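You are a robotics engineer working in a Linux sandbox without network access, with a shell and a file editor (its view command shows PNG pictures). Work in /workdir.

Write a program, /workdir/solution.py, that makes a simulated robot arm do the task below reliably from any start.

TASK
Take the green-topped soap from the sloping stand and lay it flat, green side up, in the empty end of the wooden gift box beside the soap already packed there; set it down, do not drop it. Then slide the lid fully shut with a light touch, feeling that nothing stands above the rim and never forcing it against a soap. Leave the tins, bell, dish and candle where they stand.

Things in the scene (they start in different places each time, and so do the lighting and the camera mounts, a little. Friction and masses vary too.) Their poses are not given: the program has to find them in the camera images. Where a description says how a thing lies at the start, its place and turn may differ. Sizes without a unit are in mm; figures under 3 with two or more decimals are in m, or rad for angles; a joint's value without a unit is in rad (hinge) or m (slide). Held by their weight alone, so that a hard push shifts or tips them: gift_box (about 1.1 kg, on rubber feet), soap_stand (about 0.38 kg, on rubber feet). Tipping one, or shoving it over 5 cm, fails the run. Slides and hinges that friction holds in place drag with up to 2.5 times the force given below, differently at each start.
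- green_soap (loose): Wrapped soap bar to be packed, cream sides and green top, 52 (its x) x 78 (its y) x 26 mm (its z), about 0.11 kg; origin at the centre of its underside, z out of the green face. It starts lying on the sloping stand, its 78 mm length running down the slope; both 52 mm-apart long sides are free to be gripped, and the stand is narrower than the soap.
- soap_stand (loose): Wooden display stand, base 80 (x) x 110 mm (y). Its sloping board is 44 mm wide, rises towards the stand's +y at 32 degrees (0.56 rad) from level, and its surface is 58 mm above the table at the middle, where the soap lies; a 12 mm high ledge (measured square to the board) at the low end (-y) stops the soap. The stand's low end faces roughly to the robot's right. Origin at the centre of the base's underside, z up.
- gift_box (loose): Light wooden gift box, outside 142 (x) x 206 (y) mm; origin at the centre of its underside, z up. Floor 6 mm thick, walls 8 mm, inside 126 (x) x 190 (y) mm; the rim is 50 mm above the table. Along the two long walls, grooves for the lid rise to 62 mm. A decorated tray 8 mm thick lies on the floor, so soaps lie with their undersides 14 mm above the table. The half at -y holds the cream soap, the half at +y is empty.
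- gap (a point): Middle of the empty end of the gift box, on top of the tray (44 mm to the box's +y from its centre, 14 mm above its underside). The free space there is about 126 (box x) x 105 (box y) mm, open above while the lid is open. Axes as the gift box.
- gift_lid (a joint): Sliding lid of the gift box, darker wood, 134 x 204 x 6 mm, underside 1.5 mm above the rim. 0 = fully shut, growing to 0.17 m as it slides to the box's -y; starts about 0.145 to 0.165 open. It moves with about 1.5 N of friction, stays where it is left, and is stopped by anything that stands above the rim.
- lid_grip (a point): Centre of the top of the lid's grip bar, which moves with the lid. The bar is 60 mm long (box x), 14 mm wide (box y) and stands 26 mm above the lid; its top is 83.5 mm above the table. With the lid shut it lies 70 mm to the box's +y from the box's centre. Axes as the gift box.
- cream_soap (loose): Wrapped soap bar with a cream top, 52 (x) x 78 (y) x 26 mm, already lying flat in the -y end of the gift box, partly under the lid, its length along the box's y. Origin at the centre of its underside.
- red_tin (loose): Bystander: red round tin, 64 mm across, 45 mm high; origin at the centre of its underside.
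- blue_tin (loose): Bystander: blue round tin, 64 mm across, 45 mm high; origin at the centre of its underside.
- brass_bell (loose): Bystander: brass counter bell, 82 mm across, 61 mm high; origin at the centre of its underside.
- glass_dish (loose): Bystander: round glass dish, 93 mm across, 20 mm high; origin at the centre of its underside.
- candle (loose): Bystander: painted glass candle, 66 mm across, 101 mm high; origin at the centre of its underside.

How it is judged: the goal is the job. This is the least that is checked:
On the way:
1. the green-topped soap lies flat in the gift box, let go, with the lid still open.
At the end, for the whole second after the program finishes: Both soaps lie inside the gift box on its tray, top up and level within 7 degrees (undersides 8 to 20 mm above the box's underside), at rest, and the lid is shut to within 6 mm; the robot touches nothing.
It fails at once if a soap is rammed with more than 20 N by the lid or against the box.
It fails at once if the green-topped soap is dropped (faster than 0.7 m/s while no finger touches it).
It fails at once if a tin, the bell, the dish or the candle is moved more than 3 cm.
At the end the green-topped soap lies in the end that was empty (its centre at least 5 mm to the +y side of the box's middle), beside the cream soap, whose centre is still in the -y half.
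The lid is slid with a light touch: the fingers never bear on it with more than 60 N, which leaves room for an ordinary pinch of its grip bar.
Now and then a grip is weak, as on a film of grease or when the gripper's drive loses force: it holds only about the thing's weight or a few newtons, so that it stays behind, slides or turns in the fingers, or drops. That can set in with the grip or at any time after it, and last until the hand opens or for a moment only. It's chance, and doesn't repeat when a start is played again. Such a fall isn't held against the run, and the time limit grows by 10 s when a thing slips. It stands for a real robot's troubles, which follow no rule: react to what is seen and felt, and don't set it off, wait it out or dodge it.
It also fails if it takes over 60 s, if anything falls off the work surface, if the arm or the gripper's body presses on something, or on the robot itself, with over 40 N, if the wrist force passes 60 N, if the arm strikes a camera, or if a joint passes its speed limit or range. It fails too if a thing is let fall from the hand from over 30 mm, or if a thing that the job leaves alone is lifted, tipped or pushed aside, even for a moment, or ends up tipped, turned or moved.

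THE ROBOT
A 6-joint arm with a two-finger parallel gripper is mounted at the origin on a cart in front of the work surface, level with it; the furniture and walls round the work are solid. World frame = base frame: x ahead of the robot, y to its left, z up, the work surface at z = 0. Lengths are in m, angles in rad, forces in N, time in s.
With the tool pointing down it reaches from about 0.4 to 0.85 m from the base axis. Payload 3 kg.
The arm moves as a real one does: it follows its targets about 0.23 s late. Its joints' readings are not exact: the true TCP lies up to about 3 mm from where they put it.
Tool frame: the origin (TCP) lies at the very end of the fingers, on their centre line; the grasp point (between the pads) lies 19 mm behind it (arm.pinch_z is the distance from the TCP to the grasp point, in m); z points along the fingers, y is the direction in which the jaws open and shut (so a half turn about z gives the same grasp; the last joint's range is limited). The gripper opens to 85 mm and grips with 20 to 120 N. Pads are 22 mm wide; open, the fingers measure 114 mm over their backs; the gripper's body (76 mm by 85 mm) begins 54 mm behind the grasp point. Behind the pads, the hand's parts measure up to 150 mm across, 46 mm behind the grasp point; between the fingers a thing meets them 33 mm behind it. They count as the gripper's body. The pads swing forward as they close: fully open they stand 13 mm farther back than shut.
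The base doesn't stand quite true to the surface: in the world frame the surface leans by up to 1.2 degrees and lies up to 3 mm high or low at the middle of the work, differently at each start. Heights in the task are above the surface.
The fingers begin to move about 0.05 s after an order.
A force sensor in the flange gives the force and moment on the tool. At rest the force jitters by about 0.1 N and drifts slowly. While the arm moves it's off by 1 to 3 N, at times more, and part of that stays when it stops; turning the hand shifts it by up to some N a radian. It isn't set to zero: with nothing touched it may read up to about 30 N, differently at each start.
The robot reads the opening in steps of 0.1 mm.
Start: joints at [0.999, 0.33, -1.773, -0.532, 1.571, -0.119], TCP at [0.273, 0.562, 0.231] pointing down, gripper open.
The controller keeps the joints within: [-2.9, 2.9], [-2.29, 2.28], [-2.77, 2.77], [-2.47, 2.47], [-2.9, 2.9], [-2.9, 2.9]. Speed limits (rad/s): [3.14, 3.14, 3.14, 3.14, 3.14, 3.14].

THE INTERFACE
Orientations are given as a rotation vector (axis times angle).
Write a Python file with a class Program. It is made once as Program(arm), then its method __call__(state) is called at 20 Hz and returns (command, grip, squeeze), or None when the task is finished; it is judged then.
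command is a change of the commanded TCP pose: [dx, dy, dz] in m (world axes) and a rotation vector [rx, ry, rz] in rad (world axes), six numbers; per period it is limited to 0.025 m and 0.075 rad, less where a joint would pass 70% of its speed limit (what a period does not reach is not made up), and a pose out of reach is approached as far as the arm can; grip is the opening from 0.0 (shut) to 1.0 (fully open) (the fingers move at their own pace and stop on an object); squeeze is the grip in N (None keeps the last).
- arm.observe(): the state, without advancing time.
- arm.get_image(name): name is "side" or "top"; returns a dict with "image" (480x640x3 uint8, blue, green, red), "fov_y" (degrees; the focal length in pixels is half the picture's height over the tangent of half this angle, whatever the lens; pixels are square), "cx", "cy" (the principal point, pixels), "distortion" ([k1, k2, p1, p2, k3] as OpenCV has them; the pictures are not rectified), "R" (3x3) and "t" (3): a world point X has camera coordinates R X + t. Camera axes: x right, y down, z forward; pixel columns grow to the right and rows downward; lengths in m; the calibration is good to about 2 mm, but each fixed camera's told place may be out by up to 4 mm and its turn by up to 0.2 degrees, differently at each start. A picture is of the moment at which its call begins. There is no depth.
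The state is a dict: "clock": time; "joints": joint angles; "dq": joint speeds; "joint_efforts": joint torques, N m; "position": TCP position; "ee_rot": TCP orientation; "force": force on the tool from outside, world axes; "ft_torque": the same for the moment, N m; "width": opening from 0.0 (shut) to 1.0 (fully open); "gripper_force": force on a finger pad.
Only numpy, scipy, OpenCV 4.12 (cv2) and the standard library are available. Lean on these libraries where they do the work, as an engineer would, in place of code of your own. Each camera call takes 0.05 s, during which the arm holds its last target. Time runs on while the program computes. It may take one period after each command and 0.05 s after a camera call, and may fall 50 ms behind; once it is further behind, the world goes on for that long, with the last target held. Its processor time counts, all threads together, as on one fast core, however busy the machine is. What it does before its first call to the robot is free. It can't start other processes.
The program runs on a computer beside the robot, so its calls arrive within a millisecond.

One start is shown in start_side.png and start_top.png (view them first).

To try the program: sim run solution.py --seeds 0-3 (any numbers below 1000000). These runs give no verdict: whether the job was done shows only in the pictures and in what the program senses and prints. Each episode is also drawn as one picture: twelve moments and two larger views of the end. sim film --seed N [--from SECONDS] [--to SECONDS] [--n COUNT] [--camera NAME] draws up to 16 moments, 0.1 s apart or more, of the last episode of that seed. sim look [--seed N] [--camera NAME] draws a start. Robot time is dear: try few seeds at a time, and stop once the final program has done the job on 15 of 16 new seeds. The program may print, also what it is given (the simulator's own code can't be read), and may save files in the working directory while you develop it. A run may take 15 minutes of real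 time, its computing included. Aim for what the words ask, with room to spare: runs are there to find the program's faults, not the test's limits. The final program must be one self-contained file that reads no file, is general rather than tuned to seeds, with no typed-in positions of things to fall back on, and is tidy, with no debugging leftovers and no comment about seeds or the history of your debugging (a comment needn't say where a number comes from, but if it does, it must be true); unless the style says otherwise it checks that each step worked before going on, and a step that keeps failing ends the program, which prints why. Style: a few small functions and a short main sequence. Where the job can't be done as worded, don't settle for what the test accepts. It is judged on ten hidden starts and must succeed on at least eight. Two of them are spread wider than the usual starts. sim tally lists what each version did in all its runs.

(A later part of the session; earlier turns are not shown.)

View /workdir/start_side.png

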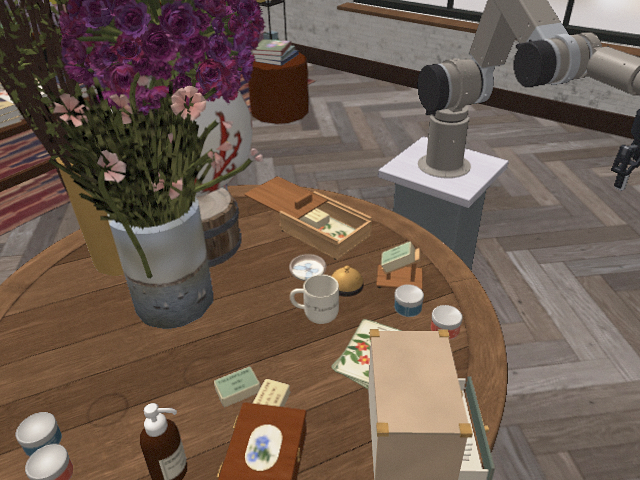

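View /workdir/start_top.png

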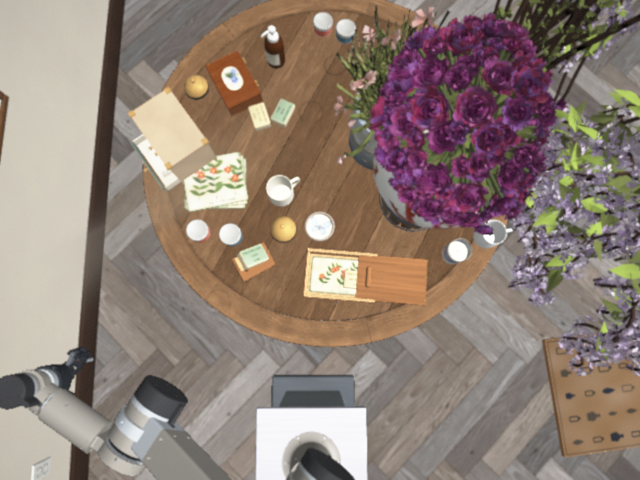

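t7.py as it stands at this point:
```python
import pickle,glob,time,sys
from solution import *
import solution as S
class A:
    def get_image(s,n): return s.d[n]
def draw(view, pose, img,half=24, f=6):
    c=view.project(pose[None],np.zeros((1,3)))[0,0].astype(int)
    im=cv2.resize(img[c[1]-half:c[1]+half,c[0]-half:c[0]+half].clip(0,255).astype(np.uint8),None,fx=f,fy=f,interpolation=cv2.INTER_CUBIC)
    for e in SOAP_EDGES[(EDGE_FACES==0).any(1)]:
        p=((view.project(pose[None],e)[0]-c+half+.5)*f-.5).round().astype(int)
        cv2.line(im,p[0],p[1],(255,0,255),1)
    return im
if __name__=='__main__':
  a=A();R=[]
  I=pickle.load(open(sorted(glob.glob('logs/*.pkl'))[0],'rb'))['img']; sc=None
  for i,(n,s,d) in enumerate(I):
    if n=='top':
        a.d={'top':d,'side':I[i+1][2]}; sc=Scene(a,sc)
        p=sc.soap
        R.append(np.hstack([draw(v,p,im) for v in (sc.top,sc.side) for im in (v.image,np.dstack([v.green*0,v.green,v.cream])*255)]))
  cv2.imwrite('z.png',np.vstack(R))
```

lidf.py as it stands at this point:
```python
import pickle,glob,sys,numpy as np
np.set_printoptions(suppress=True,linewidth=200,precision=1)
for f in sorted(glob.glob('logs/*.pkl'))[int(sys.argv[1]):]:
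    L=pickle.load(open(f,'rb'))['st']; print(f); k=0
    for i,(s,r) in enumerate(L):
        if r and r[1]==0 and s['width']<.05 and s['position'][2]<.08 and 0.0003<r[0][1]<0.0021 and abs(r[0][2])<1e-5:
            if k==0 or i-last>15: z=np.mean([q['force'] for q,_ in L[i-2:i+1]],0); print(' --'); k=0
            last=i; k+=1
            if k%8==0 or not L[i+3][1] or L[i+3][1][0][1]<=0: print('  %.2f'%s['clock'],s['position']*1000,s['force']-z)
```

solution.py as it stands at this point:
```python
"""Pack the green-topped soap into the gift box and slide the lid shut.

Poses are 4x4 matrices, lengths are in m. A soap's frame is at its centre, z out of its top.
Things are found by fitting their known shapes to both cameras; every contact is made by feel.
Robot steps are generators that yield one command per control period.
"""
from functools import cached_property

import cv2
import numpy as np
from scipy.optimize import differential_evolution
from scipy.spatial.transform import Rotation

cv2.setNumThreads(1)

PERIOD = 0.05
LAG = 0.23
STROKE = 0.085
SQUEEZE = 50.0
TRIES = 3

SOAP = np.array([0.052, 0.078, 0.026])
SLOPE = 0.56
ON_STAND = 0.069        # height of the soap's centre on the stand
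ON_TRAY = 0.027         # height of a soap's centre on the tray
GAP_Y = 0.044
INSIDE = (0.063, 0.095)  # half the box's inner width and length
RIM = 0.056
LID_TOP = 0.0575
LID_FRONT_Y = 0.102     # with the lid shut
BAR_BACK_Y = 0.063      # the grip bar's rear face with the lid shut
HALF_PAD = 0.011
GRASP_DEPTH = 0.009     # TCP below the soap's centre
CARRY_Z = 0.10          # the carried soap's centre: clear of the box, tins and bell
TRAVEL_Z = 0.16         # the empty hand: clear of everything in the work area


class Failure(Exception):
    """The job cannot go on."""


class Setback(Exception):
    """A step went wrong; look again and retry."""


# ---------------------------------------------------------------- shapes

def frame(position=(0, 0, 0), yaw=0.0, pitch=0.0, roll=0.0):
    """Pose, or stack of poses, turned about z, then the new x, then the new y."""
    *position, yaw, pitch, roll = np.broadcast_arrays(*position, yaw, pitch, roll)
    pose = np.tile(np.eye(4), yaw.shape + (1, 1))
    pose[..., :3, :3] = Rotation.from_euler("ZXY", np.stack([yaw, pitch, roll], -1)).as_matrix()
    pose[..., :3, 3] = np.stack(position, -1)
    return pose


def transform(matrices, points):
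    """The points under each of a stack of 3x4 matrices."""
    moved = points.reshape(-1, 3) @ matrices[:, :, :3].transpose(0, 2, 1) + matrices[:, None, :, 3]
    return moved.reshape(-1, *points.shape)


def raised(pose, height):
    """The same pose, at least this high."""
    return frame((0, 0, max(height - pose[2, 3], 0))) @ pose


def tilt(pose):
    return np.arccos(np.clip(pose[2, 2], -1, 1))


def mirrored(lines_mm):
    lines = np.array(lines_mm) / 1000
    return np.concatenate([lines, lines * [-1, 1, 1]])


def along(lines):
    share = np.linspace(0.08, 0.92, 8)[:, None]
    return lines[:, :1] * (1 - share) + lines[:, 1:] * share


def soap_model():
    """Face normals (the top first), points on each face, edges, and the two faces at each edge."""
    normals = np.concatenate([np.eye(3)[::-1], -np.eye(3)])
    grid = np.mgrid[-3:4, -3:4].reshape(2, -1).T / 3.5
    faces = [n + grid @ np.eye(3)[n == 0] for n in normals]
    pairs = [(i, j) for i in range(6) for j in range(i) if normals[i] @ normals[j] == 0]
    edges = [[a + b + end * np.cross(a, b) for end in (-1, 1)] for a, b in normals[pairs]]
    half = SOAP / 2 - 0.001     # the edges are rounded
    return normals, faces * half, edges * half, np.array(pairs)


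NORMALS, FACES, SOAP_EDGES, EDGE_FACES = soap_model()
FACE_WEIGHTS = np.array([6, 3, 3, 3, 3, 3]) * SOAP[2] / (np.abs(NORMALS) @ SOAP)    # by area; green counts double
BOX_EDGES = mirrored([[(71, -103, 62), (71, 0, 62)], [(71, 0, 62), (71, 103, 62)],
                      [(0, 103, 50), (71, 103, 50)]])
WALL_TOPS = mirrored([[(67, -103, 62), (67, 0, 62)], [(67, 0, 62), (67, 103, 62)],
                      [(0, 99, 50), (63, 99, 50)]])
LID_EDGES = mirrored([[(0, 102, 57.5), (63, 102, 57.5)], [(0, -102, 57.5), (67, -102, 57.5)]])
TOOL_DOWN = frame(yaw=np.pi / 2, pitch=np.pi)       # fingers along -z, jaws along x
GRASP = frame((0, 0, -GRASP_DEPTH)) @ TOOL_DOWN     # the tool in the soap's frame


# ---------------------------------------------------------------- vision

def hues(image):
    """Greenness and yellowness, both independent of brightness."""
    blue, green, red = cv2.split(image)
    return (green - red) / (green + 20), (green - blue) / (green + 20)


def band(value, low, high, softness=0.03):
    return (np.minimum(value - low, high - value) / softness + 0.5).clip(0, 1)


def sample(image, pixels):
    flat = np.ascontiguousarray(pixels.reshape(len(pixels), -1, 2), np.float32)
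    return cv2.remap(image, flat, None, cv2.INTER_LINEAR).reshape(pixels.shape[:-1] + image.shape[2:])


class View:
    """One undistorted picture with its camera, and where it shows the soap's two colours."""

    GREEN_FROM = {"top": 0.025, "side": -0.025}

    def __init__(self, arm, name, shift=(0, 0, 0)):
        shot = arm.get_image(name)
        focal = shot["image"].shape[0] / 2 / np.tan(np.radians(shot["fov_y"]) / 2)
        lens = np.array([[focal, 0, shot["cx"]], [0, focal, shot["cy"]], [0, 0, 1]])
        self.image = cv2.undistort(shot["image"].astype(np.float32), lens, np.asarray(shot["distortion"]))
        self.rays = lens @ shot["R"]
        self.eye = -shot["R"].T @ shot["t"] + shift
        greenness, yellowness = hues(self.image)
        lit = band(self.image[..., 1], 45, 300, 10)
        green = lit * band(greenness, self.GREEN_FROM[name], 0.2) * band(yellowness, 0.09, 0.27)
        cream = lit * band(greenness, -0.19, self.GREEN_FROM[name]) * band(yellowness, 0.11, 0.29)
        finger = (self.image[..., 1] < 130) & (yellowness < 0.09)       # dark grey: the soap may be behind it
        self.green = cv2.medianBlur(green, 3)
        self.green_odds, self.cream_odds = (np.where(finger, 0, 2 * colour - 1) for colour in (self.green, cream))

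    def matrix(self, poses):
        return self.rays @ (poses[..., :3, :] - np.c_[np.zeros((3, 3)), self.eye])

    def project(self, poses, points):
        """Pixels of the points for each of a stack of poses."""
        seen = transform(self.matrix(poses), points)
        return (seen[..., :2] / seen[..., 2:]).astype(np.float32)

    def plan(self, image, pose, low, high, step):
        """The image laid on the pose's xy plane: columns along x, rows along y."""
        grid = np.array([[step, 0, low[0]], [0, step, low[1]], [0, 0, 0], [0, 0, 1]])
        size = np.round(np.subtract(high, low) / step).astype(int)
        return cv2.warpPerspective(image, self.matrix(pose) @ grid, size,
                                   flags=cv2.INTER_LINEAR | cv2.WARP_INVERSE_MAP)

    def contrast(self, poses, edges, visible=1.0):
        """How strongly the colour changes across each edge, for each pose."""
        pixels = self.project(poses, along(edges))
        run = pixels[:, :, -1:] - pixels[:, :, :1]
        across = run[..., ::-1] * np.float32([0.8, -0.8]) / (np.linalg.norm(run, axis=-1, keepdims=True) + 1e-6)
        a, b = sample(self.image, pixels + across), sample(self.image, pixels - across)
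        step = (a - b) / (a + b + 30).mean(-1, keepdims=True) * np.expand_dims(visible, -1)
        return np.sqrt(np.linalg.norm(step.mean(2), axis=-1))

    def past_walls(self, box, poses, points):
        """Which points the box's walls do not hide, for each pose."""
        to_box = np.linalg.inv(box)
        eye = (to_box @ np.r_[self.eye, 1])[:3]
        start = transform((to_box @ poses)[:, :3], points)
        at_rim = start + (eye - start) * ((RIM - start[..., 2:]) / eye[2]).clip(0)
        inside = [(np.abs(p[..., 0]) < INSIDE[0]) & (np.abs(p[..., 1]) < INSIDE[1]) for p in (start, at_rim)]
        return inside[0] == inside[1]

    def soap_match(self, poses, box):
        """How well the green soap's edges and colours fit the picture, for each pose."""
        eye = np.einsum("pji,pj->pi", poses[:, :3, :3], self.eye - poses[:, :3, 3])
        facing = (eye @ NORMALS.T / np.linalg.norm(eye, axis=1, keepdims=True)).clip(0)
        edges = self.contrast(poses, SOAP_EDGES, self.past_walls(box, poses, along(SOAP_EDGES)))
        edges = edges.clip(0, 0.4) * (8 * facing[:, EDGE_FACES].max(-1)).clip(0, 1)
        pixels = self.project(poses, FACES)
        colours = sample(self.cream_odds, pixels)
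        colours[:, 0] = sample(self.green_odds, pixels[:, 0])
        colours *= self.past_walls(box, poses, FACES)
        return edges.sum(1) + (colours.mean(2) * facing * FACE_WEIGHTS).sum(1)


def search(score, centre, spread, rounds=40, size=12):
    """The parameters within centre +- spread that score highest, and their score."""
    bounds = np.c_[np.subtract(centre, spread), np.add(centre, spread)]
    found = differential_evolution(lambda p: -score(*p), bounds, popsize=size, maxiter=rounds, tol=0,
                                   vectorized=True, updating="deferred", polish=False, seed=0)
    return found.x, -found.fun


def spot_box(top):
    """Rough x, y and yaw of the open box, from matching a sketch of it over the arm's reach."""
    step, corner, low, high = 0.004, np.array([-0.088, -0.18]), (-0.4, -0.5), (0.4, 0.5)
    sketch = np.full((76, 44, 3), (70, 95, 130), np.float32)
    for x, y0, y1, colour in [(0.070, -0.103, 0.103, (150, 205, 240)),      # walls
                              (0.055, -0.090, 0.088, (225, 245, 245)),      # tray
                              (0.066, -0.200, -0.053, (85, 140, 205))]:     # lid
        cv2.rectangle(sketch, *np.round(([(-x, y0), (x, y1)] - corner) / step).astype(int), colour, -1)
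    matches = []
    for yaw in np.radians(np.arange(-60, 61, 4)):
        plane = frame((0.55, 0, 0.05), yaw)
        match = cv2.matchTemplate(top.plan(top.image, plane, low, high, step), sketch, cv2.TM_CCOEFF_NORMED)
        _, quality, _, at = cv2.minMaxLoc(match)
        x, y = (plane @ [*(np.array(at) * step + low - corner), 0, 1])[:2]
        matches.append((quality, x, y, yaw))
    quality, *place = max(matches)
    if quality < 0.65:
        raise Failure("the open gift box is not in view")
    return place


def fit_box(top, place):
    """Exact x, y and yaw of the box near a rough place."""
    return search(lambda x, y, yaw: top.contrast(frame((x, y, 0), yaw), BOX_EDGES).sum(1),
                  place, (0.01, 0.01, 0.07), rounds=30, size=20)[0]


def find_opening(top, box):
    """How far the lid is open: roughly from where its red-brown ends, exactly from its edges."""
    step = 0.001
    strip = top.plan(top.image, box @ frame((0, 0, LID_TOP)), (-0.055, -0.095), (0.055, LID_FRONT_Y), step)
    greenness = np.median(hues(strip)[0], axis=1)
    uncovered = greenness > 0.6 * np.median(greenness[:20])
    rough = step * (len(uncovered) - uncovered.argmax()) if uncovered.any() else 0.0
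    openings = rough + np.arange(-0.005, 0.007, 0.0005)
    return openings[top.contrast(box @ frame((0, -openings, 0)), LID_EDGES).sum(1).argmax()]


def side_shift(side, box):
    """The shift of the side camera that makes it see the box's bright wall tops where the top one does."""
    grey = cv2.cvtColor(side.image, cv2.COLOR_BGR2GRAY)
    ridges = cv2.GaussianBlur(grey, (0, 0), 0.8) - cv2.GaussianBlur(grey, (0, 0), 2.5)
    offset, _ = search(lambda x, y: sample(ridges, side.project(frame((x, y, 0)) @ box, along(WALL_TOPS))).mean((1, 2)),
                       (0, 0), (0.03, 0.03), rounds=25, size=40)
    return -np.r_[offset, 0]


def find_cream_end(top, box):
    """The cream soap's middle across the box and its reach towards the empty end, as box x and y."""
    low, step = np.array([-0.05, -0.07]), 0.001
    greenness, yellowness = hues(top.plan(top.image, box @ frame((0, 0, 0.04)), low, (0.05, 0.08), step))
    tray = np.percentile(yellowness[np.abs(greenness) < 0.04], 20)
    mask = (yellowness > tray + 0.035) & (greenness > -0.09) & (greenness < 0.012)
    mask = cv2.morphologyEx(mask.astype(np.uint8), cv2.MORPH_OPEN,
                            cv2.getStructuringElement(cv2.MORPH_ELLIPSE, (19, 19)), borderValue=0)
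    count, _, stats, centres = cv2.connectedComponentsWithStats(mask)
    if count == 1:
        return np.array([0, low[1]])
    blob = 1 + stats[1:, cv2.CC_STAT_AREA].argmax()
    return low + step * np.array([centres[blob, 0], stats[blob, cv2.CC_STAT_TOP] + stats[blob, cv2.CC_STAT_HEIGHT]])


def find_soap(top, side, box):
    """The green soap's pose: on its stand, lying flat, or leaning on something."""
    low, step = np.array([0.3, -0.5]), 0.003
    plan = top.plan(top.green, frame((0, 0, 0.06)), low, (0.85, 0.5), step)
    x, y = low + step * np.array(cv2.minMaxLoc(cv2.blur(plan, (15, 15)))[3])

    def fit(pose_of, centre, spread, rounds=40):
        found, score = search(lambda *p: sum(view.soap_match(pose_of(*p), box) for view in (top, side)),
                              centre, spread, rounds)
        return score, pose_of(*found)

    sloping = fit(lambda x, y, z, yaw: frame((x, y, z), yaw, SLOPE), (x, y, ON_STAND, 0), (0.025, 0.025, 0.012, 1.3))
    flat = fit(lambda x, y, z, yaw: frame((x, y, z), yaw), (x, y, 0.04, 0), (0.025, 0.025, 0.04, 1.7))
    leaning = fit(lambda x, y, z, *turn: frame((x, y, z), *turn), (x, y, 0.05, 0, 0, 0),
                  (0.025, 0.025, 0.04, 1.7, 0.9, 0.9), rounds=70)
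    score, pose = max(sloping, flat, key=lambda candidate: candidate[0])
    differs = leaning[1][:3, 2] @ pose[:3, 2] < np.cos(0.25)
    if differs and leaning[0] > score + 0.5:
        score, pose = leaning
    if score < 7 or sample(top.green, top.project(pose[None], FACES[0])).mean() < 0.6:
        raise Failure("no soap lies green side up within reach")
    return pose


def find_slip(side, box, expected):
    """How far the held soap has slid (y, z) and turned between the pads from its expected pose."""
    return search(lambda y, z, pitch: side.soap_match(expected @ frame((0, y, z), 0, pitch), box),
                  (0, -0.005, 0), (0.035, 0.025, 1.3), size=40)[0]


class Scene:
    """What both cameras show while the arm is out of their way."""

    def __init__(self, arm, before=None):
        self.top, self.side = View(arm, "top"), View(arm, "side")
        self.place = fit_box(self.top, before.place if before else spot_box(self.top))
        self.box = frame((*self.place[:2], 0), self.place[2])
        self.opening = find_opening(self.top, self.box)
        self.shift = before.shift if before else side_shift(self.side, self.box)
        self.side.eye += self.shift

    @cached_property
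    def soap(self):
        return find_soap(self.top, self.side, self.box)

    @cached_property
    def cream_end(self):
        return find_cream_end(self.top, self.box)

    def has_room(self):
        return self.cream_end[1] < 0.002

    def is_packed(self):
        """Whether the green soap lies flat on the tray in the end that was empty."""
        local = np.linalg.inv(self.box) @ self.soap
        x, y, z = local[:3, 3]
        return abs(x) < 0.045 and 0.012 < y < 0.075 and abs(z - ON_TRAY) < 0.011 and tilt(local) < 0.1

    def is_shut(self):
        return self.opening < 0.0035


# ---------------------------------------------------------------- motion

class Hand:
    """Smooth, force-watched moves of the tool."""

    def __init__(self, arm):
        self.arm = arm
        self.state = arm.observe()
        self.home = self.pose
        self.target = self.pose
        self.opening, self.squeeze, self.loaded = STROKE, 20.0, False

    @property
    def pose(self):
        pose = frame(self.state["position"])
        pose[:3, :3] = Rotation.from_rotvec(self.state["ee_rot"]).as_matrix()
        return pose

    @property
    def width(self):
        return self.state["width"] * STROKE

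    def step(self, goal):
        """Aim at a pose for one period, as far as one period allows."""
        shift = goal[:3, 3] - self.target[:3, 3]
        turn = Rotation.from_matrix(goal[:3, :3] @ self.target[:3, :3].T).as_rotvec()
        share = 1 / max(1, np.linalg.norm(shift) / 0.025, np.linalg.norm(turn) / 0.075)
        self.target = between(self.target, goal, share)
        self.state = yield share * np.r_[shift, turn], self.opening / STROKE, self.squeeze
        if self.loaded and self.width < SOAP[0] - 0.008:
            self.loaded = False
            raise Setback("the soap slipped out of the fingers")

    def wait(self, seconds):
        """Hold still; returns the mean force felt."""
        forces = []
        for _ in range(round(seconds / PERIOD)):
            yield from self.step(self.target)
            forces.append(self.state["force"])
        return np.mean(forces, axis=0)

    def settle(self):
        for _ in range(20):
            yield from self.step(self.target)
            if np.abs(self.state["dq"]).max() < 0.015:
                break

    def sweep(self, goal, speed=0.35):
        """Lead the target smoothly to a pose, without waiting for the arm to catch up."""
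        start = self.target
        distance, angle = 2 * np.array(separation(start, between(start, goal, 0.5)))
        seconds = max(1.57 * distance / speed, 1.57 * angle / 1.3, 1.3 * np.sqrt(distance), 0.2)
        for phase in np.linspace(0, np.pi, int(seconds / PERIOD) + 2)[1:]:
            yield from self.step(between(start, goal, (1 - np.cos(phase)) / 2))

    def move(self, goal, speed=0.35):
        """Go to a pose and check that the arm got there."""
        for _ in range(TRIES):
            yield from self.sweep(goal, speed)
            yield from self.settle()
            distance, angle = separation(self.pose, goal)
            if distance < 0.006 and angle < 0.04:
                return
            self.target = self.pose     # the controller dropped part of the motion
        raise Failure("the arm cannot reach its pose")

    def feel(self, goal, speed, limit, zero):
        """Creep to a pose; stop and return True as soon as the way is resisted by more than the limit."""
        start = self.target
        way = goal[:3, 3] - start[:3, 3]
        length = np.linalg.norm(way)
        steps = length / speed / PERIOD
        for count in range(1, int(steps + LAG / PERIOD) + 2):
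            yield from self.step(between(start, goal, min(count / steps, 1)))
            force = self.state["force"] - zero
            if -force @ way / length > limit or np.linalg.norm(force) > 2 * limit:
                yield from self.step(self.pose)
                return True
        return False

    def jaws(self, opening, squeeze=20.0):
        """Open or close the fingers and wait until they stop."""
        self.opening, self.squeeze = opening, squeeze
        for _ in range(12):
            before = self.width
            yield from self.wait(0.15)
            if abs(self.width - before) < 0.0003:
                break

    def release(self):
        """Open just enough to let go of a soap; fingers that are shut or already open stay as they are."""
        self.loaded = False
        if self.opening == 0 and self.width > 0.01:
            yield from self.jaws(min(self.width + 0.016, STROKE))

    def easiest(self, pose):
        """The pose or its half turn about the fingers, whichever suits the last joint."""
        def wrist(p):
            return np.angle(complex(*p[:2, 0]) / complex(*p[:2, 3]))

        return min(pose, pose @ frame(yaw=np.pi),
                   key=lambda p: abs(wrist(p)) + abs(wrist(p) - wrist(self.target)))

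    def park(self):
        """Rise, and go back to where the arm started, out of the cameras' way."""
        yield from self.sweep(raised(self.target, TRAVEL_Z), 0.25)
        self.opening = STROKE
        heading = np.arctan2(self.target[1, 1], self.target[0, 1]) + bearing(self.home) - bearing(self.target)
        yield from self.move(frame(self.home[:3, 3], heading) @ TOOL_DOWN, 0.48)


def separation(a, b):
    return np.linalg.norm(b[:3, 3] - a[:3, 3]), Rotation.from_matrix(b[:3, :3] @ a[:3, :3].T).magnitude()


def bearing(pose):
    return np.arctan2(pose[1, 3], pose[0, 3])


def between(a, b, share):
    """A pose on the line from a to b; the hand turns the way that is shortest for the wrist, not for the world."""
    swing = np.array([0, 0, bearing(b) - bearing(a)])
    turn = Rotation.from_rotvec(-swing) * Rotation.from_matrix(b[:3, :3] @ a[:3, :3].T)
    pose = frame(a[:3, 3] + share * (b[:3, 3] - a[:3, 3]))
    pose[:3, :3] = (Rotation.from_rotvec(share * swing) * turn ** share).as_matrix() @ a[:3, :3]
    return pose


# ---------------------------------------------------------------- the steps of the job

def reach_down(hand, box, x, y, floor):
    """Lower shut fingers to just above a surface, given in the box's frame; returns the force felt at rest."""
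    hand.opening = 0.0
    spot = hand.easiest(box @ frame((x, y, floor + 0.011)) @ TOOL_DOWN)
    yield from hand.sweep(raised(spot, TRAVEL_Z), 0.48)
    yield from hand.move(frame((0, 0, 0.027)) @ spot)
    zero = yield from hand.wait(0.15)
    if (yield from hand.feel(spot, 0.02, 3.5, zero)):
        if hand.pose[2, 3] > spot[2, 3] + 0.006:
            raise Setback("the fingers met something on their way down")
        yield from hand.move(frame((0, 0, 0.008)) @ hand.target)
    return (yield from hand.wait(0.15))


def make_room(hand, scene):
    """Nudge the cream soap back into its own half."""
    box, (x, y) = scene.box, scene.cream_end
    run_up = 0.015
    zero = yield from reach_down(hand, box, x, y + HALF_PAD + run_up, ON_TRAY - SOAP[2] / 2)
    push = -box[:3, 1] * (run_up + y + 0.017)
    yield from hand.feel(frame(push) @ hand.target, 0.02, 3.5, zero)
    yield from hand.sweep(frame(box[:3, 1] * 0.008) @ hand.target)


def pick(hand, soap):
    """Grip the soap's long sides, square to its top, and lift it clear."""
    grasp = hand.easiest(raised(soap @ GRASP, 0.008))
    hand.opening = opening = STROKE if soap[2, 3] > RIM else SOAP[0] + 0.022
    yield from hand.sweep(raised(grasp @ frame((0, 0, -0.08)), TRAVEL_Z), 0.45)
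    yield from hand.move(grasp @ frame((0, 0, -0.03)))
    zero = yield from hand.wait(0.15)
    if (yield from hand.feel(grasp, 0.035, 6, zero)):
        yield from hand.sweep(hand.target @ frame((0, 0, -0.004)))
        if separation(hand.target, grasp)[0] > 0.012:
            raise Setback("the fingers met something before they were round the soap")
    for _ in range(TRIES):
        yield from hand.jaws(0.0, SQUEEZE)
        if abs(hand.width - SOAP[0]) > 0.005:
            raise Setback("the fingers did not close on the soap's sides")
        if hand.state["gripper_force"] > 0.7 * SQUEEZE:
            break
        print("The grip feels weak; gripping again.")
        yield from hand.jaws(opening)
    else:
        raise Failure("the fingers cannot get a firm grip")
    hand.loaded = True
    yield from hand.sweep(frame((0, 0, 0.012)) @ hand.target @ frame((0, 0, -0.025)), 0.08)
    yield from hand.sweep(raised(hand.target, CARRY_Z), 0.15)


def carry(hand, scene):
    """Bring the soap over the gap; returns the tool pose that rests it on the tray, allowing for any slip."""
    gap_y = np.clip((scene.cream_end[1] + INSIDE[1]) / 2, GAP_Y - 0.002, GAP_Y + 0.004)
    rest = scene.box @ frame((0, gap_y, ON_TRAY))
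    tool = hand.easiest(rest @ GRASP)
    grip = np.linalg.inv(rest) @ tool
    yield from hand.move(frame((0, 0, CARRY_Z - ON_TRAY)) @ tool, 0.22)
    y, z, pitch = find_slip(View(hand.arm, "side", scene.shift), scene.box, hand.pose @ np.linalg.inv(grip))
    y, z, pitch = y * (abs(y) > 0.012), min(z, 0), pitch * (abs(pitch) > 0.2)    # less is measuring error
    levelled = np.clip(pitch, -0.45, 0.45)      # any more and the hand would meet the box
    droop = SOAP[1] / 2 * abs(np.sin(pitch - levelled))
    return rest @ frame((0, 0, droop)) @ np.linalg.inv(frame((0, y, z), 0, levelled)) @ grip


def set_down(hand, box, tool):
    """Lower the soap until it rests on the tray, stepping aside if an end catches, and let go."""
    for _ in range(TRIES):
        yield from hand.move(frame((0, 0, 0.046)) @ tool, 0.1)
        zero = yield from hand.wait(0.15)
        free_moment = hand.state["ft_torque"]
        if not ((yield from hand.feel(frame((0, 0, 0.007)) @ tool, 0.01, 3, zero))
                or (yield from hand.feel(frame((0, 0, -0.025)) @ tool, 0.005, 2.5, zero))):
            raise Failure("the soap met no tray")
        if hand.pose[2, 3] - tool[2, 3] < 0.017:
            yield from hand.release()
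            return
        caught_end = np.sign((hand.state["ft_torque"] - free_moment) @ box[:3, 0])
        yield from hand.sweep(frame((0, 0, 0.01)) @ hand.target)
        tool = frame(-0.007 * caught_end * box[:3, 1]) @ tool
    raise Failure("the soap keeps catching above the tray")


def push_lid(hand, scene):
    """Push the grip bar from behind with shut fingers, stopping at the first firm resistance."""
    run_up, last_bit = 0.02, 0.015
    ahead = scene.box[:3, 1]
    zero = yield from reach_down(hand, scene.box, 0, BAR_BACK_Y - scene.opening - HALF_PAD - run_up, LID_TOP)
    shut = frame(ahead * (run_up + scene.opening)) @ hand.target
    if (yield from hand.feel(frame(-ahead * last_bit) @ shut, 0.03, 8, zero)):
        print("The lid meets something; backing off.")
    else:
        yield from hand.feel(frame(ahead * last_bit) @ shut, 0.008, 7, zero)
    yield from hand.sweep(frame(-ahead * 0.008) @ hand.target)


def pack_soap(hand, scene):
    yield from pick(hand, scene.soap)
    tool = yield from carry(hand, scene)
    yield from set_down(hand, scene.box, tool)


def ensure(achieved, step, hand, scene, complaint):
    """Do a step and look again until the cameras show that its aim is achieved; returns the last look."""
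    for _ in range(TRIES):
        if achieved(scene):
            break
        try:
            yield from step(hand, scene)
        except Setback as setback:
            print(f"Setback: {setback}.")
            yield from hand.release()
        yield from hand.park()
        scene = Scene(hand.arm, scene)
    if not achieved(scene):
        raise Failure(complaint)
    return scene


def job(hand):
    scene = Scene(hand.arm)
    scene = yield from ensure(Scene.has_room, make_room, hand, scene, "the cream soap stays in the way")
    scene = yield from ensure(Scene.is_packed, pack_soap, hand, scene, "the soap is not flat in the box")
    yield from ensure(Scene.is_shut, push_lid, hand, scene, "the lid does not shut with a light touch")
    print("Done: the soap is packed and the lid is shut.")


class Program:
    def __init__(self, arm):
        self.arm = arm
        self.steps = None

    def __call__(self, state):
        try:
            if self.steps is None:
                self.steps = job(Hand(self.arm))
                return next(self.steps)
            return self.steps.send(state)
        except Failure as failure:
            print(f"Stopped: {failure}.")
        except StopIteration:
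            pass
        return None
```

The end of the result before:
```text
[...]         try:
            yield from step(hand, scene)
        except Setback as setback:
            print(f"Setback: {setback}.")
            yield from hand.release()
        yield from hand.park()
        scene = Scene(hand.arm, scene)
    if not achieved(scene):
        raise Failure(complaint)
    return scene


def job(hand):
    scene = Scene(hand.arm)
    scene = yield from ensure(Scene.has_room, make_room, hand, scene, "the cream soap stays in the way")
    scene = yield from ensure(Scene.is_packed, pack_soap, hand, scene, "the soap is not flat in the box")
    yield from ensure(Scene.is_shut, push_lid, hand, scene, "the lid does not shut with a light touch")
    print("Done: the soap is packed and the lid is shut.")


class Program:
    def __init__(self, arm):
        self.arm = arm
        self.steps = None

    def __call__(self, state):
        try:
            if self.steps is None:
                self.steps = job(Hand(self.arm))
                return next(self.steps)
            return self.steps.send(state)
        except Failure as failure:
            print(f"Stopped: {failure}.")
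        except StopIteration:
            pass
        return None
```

```bash
cd /workdir; cat > t9.py <<'E'
import pickle,glob
from solution import *
from t7 import A
a=A()
for f in sorted(glob.glob('logs/*.pkl')):
  I=pickle.load(open(f,'rb'))['img']; sc=None
  for i,(n,s,d) in enumerate(I):
    if n=='top':
        a.d={'top':d,'side':I[i+1][2]}; sc=Scene(a,sc)
        if sc.opening>.14 and s['clock']>5 and sc.is_packed():
            px=sc.top.project(sc.soap[None],FACES[0]*[.8,.8,1]); g,y=hues(sc.top.image)
            print(f[-10:],sample(sc.top.green,sc.top.project(sc.soap[None],FACES[0])).mean().round(2),np.percentile(sample(g,px),[10,50]).round(3),np.percentile(sample(y,px),[10,50]).round(3),np.median(sample(sc.top.image,px)[0],0).round())
            break
E
python3 t9.py; sed -i 's/,1.1)@GRASP/,-1.3)@GRASP/; s/,.012,2.5,z/,.008,2.5,z/' tA.txt; cat solution.py tail.txt tA.txt > dev.py; sim run dev.py --seeds 9-9
```

```text
926161.pkl 0.92 [0.064 0.084] [0.131 0.147] [192. 227. 207.]
037586.pkl 0.95 [0.078 0.097] [0.162 0.172] [185. 228. 204.]
242505.pkl 0.87 [0.07  0.081] [0.127 0.151] [190. 227. 208.]
874020.pkl 0.96 [0.117 0.127] [0.121 0.131] [185. 217. 187.]
734472.pkl 0.9 [0.063 0.077] [0.118 0.133] [195. 228. 209.]
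342060.pkl 0.97 [0.11  0.116] [0.142 0.146] [180. 213. 187.]
832532.pkl 0.96 [0.117 0.126] [0.121 0.13 ] [185. 217. 187.]
888736.pkl 0.9 [0.064 0.069] [0.104 0.117] [206. 237. 219.]
712923.pkl 0.91 [0.062 0.079] [0.118 0.134] [196. 229. 209.]
723340.pkl 0.97 [0.097 0.1  ] [0.143 0.146] [173. 205. 183.]
718881.pkl 0.82 [0.047 0.055] [0.129 0.146] [194. 231. 217.]
seed 9: ran (58.26 s, 2.51 s of it while the program computed)
  peaks (forces smoothed over 0.04 s; joint_speed as a share of its limit): {'wrist_N': 10.36, 'joint_speed': 0.37}
  printed:
    opening 0.1465
    soap [0.1491 0.427  0.0658] 0.56 score [14.3]
    felt 12.6 [0.0008 0.0003 0.0181] [-2.7 -0.1 11.8]
    opening 0.1465
    soap [0.08   0.2677 0.0113] 0.0 score [16.7]
    slip [ 0.0058 -0.01   -0.0349]
    felt 33.2 [ 0.0005 -0.      0.0235] [0.6 0.2 4.9]
    opening 0.1465
    soap [0.005  0.0497 0.0275] 0.0 score [11.6]
    opening -0.002
    Done: the soap is packed and the lid is shut.
    /workdir/logs/1799217353230666239.pkl 56.8083
seed 9 drawn, picture: /workdir/pics/film_36_9.png
1 run
```

```bash
cd /workdir; python3 - <<'E'
import pickle,glob,numpy as np
from solution import *
from t7 import A
np.set_printoptions(suppress=True,linewidth=200,precision=1)
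a=A()
for f in sorted(glob.glob('logs/*.pkl'))[-8:]:
    D=pickle.load(open(f,'rb')); L=D['st']
    I=[i for i,(s,r) in enumerate(L) if r and r[1]==0 and s['width']<.05 and 0.0003<r[0][1]<0.00041 and abs(r[0][2])<1e-5 and s['position'][2]<.08]
    J=[i for i,(s,r) in enumerate(L) if r and r[1]==0 and s['width']<.05 and 0.0013<r[0][1]<0.00151 and abs(r[0][2])<1e-5 and s['position'][2]<.08]
    if not J or not I: continue
    z=np.mean([q['force'] for q,_ in L[J[0]-2:J[0]+1]],0)
    T=[d for n,s,d in D['img'] if n=='top']; P=[]
    for d in (T[0],T[-1]):
        a.d={'top':d}; v=View(a,'top'); P.append(fit_box(v,P[0] if P else spot_box(v)))
    print(f,(P[1]-P[0])*1000,'\n',np.array([L[i][0]['force'][1]-z[1] for i in range(I[0]-8,I[-1]+8,2)]))
for s in range(16,112):
    im=cv2.imread(f'looks/{s}.png').astype(np.float32); g,y=hues(im)
    m=cv2.blur(cv2.medianBlur(band(g,.02,.2)*band(y,.075,.27),3),(15,15))[165:340,170:480]
    _,v,_,at=cv2.minMaxLoc(m); cv2.circle(m,at,22,0,-1)
    if v<.85 or m.max()>.35: print(s,round(v,2),round(float(m.max()),2),cv2.minMaxLoc(m)[3])
E
```

```text
logs/1799216538096888736.pkl [ 0.  -0.3  0.1] 
 [-4.3 -4.1 -4.4 -4.3 -3.7 -3.8 -3.8 -4.2 -4.1 -4.4 -4.1 -4.7 -3.9 -4.3 -4.7 -4.7 -4.5 -5.1 -4.2 -4.6 -4.  -4.1 -8.4 -9.7 -9.8 -9.5]
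logs/1799216893830712923.pkl [-0.1 -0.5  3.6] 
 [-3.1 -3.6 -3.5 -3.5 -3.5 -3.7 -3.8 -3.3 -3.5 -3.  -3.9 -3.7 -4.3 -4.5 -3.8 -3.3 -3.2 -3.5 -3.7 -3.7 -3.8 -4.2 -4.5 -4.  -3.9 -4.  -7.2 -8.1 -6.5 -6.4]
logs/1799217000593723340.pkl [ 0.1 -0.  -3.5] 
 [ 0.3 -0.4  0.2 -0.4 -0.3 -0.3 -0.6 -0.7 -0.2 -0.2 -0.8 -0.2 -0.3  0.4 -0.7 -2.2 -2.3 -1.9 -1.8 -1.3 -1.6 -9.1 -7.7 -7.5 -5.6]
logs/1799217096054718881.pkl [-0.1  1.4 -3.8] 
 [-3.6 -4.4 -3.8 -4.4 -3.7 -3.6 -3.9 -3.5 -3.4 -3.9 -3.7 -3.2 -3.5 -3.7 -3.4 -3.3 -4.  -4.1 -3.3 -6.4 -6.5 -6.7 -7.3 -5.3]
logs/1799217353230666239.pkl [ 1.9 -8.2 12. ] 
 [-3.1 -3.3 -3.1 -2.4 -2.6 -2.8 -2.4 -2.6 -2.4 -2.6 -2.5 -2.4 -3.  -2.5 -2.8 -3.  -2.8 -2.7 -2.5 -1.8 -1.7 -2.4 -4.5 -5.7 -5.9 -6.3 -6.3 -6.2 -5.6 -5.9 -6.5 -5.4 -5.8 -5.6 -6.1 -5.8 -5.8 -5.9 -5.7
 -5.9 -6.  -5.3 -5.3 -5.8 -5.7]
16 1.0 0.49 (45, 20)
17 0.98 0.77 (39, 19)
19 0.98 0.51 (40, 26)
20 0.98 0.41 (34, 22)
21 1.0 0.47 (40, 25)
22 1.0 0.6 (44, 27)
24 1.0 0.51 (45, 17)
25 0.98 0.61 (39, 17)
26 0.96 0.36 (40, 24)
27 0.99 0.46 (38, 16)
28 0.97 0.38 (32, 24)
29 1.0 0.43 (42, 28)
30 0.95 0.43 (45, 18)
31 1.0 0.61 (39, 20)
32 0.99 0.41 (38, 23)
33 1.0 0.4 (46, 31)
34 0.98 0.62 (38, 20)
35 0.96 0.63 (40, 22)
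36 1.0 0.62 (46, 28)
37 1.0 0.41 (44, 23)
38 1.0 0.61 (44, 27)
39 0.99 0.52 (45, 20)
40 1.0 0.53 (49, 22)
42 1.0 0.51 (42, 25)
43 1.0 0.6 (41, 21)
44 0.98 0.6 (44, 23)
45 0.99 0.39 (38, 28)
46 1.0 0.51 (44, 19)
47 1.0 0.39 (42, 22)
48 1.0 0.55 (42, 30)
51 0.98 0.63 (35, 15)
52 0.38 0.19 (68, 5)
54 0.99 0.53 (41, 24)
55 1.0 0.56 (34, 23)
56 1.0 0.52 (37, 26)
57 0.97 0.38 (47, 28)
58 0.98 0.44 (34, 18)
59 1.0 0.41 (35, 29)
60 1.0 0.52 (45, 19)
61 0.96 0.42 (44, 20)
62 0.99 0.41 (40, 26)
63 1.0 0.45 (47, 25)
64 0.42 0.31 (77, 11)
65 0.96 0.43 (37, 23)
66 0.96 0.46 (43, 23)
67 1.0 0.55 (49, 24)
68 1.0 0.45 (41, 28)
69 0.98 0.45 (38, 26)
71 1.0 0.58 (44, 16)
72 1.0 0.41 (36, 21)
73 0.97 0.36 (34, 24)
74 1.0 0.37 (42, 22)
75 0.99 0.4 (38, 27)
76 0.99 0.56 (43, 16)
77 0.99 0.42 (40, 18)
79 0.64 0.53 (67, 9)
80 1.0 0.4 (32, 35)
81 0.98 0.36 (42, 20)
82 0.99 0.41 (39, 20)
83 1.0 0.42 (44, 16)
84 0.96 0.44 (40, 25)
85 0.98 0.39 (41, 21)
88 0.99 0.4 (41, 24)
90 0.98 0.46 (36, 16)
91 1.0 0.42 (34, 13)
92 1.0 0.56 (42, 22)
93 0.96 0.43 (46, 29)
94 1.0 0.37 (47, 17)
96 1.0 0.37 (41, 18)
97 0.95 0.4 (35, 26)
98 1.0 0.48 (44, 31)
99 1.0 0.74 (38, 22)
100 0.97 0.56 (36, 23)
101 0.47 0.36 (70, 7)
102 0.97 0.35 (45, 23)
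103 0.97 0.39 (37, 27)
104 0.98 0.37 (44, 20)
105 1.0 0.45 (44, 22)
106 1.0 0.48 (35, 24)
107 1.0 0.43 (44, 28)
108 1.0 0.59 (47, 18)
109 0.99 0.48 (42, 26)
110 1.0 0.41 (41, 24)
111 1.0 0.59 (43, 28)
```

```bash
cd /workdir; python3 - <<'E'
import pickle,glob,numpy as np
np.set_printoptions(suppress=True,linewidth=200,precision=1)
for f in sorted(glob.glob('logs/*.pkl')):
    L=pickle.load(open(f,'rb'))['st']
    J=[i for i,(s,r) in enumerate(L) if r and r[1]==0 and s['width']<.05 and 0.0013<r[0][1]<0.00151 and abs(r[0][2])<1e-5 and s['position'][2]<.08]
    if len(J)<70 or J[-1]-J[0]>len(J)+3: continue
    d=L[J[5]][1][0][:3]; d=d/np.linalg.norm(d)
    z=np.mean([q['force'] for q,_ in L[J[0]-2:J[0]+1]],0)
    F=np.array([-(L[i][0]['force']-z)@d for i in range(J[0],min(J[-1]+22,len(L)))])
    print(F[:25].max().round(1),F[25:35].mean().round(2),(F[35:].max()-F[25:35].mean()).round(2),F[35:].argmax(),len(F)-35)
E
```

```text
4.2 3.1 1.05 29 46
3.5 3.56 1.16 23 92
3.8 3.91 1.01 66 92
5.5 4.69 1.15 56 92
4.6 4.26 0.93 5 96
5.0 4.09 1.04 31 92
4.1 3.62 0.76 12 94
3.6 3.19 0.5 65 87
```

```bash
cd /workdir; python3 - <<'E'
s=open('solution.py').read()
a=s.index('def push_lid'); b=s.index('def pack_soap')
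s=s[:a]+'''def push_lid(hand, scene):
    """Push the grip bar from behind with shut fingers, stopping at anything beyond the lid's own drag."""
    run_up, first_bit, last_bit = 0.02, 0.025, 0.015
    ahead = scene.box[:3, 1]
    zero = yield from reach_down(hand, scene.box, 0, BAR_BACK_Y - scene.opening - HALF_PAD - run_up, LID_TOP)
    shut = frame(ahead * (run_up + scene.opening)) @ hand.target
    limit, blocked = 6.5, False
    if scene.opening > 2 * first_bit:       # room enough to measure the drag first
        blocked = yield from hand.feel(frame(ahead * (run_up + first_bit)) @ hand.target, 0.03, 7.5, zero)
        zero, limit = np.mean(hand.forces, axis=0), 2.4
    if blocked or (yield from hand.feel(frame(-ahead * last_bit) @ shut, 0.03, limit, zero)):
        print("The lid meets something; backing off.")
    else:
        yield from hand.feel(frame(ahead * last_bit) @ shut, 0.008, limit, zero)
    yield from hand.sweep(frame(-ahead * 0.008) @ hand.target)


'''+s[b:]
s=s.replace("from functools","from collections import deque\nfrom functools")
s=s.replace("STROKE, 20.0, False\n","STROKE, 20.0, False\n        self.forces = deque(maxlen=14)      # the latest readings\n")
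s=s.replace("self.squeeze\n        if self.loaded","self.squeeze\n        self.forces.append(self.state[\"force\"])\n        if self.loaded")
s=s.replace("np.linalg.norm(force) > 2 * limit","np.linalg.norm(force) > FIRM_TOUCH").replace("SQUEEZE = 50.0\n","SQUEEZE = 50.0\nFIRM_TOUCH = 12.0       # a force that stops any felt move, whatever its direction\n")
s=s.replace("band(yellowness, 0.09, 0.27)","band(yellowness, 0.08, 0.27)")
s=s.replace("RIM = 0.056\n","RIM = 0.056             # between the heights of the end walls and the long walls\n")
s=s.replace('''    def has_room(self):
''','''    def has_room(self):
        """Whether the cream soap keeps to its own half."""
''').replace('"""Greenness and yellowness, both independent of brightness."""','"""Greenness and yellowness, both nearly independent of brightness."""')
s=s.replace('''def ensure(achieved, step, hand, scene, complaint):''','''# ---------------------------------------------------------------- main sequence

def ensure(achieved, step, hand, scene, complaint):''')
open('solution.py','w').write(s)
E
cat solution.py tail.txt > dev.py; sim run dev.py --seeds 9-9 | grep -v drawn; sim run solution.py --seeds 200-203
```

```text
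seed 9: ran (40.14 s, 1.64 s of it while the program computed)
  peaks (forces smoothed over 0.04 s; joint_speed as a share of its limit): {'wrist_N': 6.53, 'joint_speed': 0.37}
  printed:
    opening 0.1465
    soap [0.1491 0.427  0.0658] 0.56 score [14.3]
    slip [ 0.0073  0.0001 -0.0341]
    felt 16.9 [ 0.0004 -0.0002  0.0264] [-0.7  0.6  6.1]
    opening 0.1465
    soap [0.005  0.0491 0.0276] 0.0 score [11.7]
    felt 34.9 [ 0.0026 -0.0171  0.0005] [ 2.9 -2.7 -0.9]
    opening -0.0
    Done: the soap is packed and the lid is shut.
    /workdir/logs/1799217543124065685.pkl 38.6833
1 run
seed 200: ran (38.17 s, 1.47 s of it while the program computed)
  peaks (forces smoothed over 0.04 s; joint_speed as a share of its limit): {'wrist_N': 6.73, 'joint_speed': 0.39}
  printed:
    Done: the soap is packed and the lid is shut.
seed 201: ran (38.53 s, 1.78 s of it while the program computed)
  peaks (forces smoothed over 0.04 s; joint_speed as a share of its limit): {'wrist_N': 18.1, 'joint_speed': 0.44}
  printed:
    The grip feels weak; gripping again.
    Done: the soap is packed and the lid is shut.
seed 202: ran (38.48 s, 1.12 s of it while the program computed)
  peaks (forces smoothed over 0.04 s; joint_speed as a share of its limit): {'wrist_N': 7.16, 'joint_speed': 0.44}
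  printed:
    Done: the soap is packed and the lid is shut.
seed 203: ran (37.82 s, 1.97 s of it while the program computed)
  peaks (forces smoothed over 0.04 s; joint_speed as a share of its limit): {'wrist_N': 6.65, 'joint_speed': 0.43}
  printed:
    Done: the soap is packed and the lid is shut.
seed 200 drawn, picture: /workdir/pics/film_41_200.png
seed 201 drawn, picture: /workdir/pics/film_41_201.png
seed 202 drawn, picture: /workdir/pics/film_41_202.png
seed 203 drawn, picture: /workdir/pics/film_41_203.png
4 run
```

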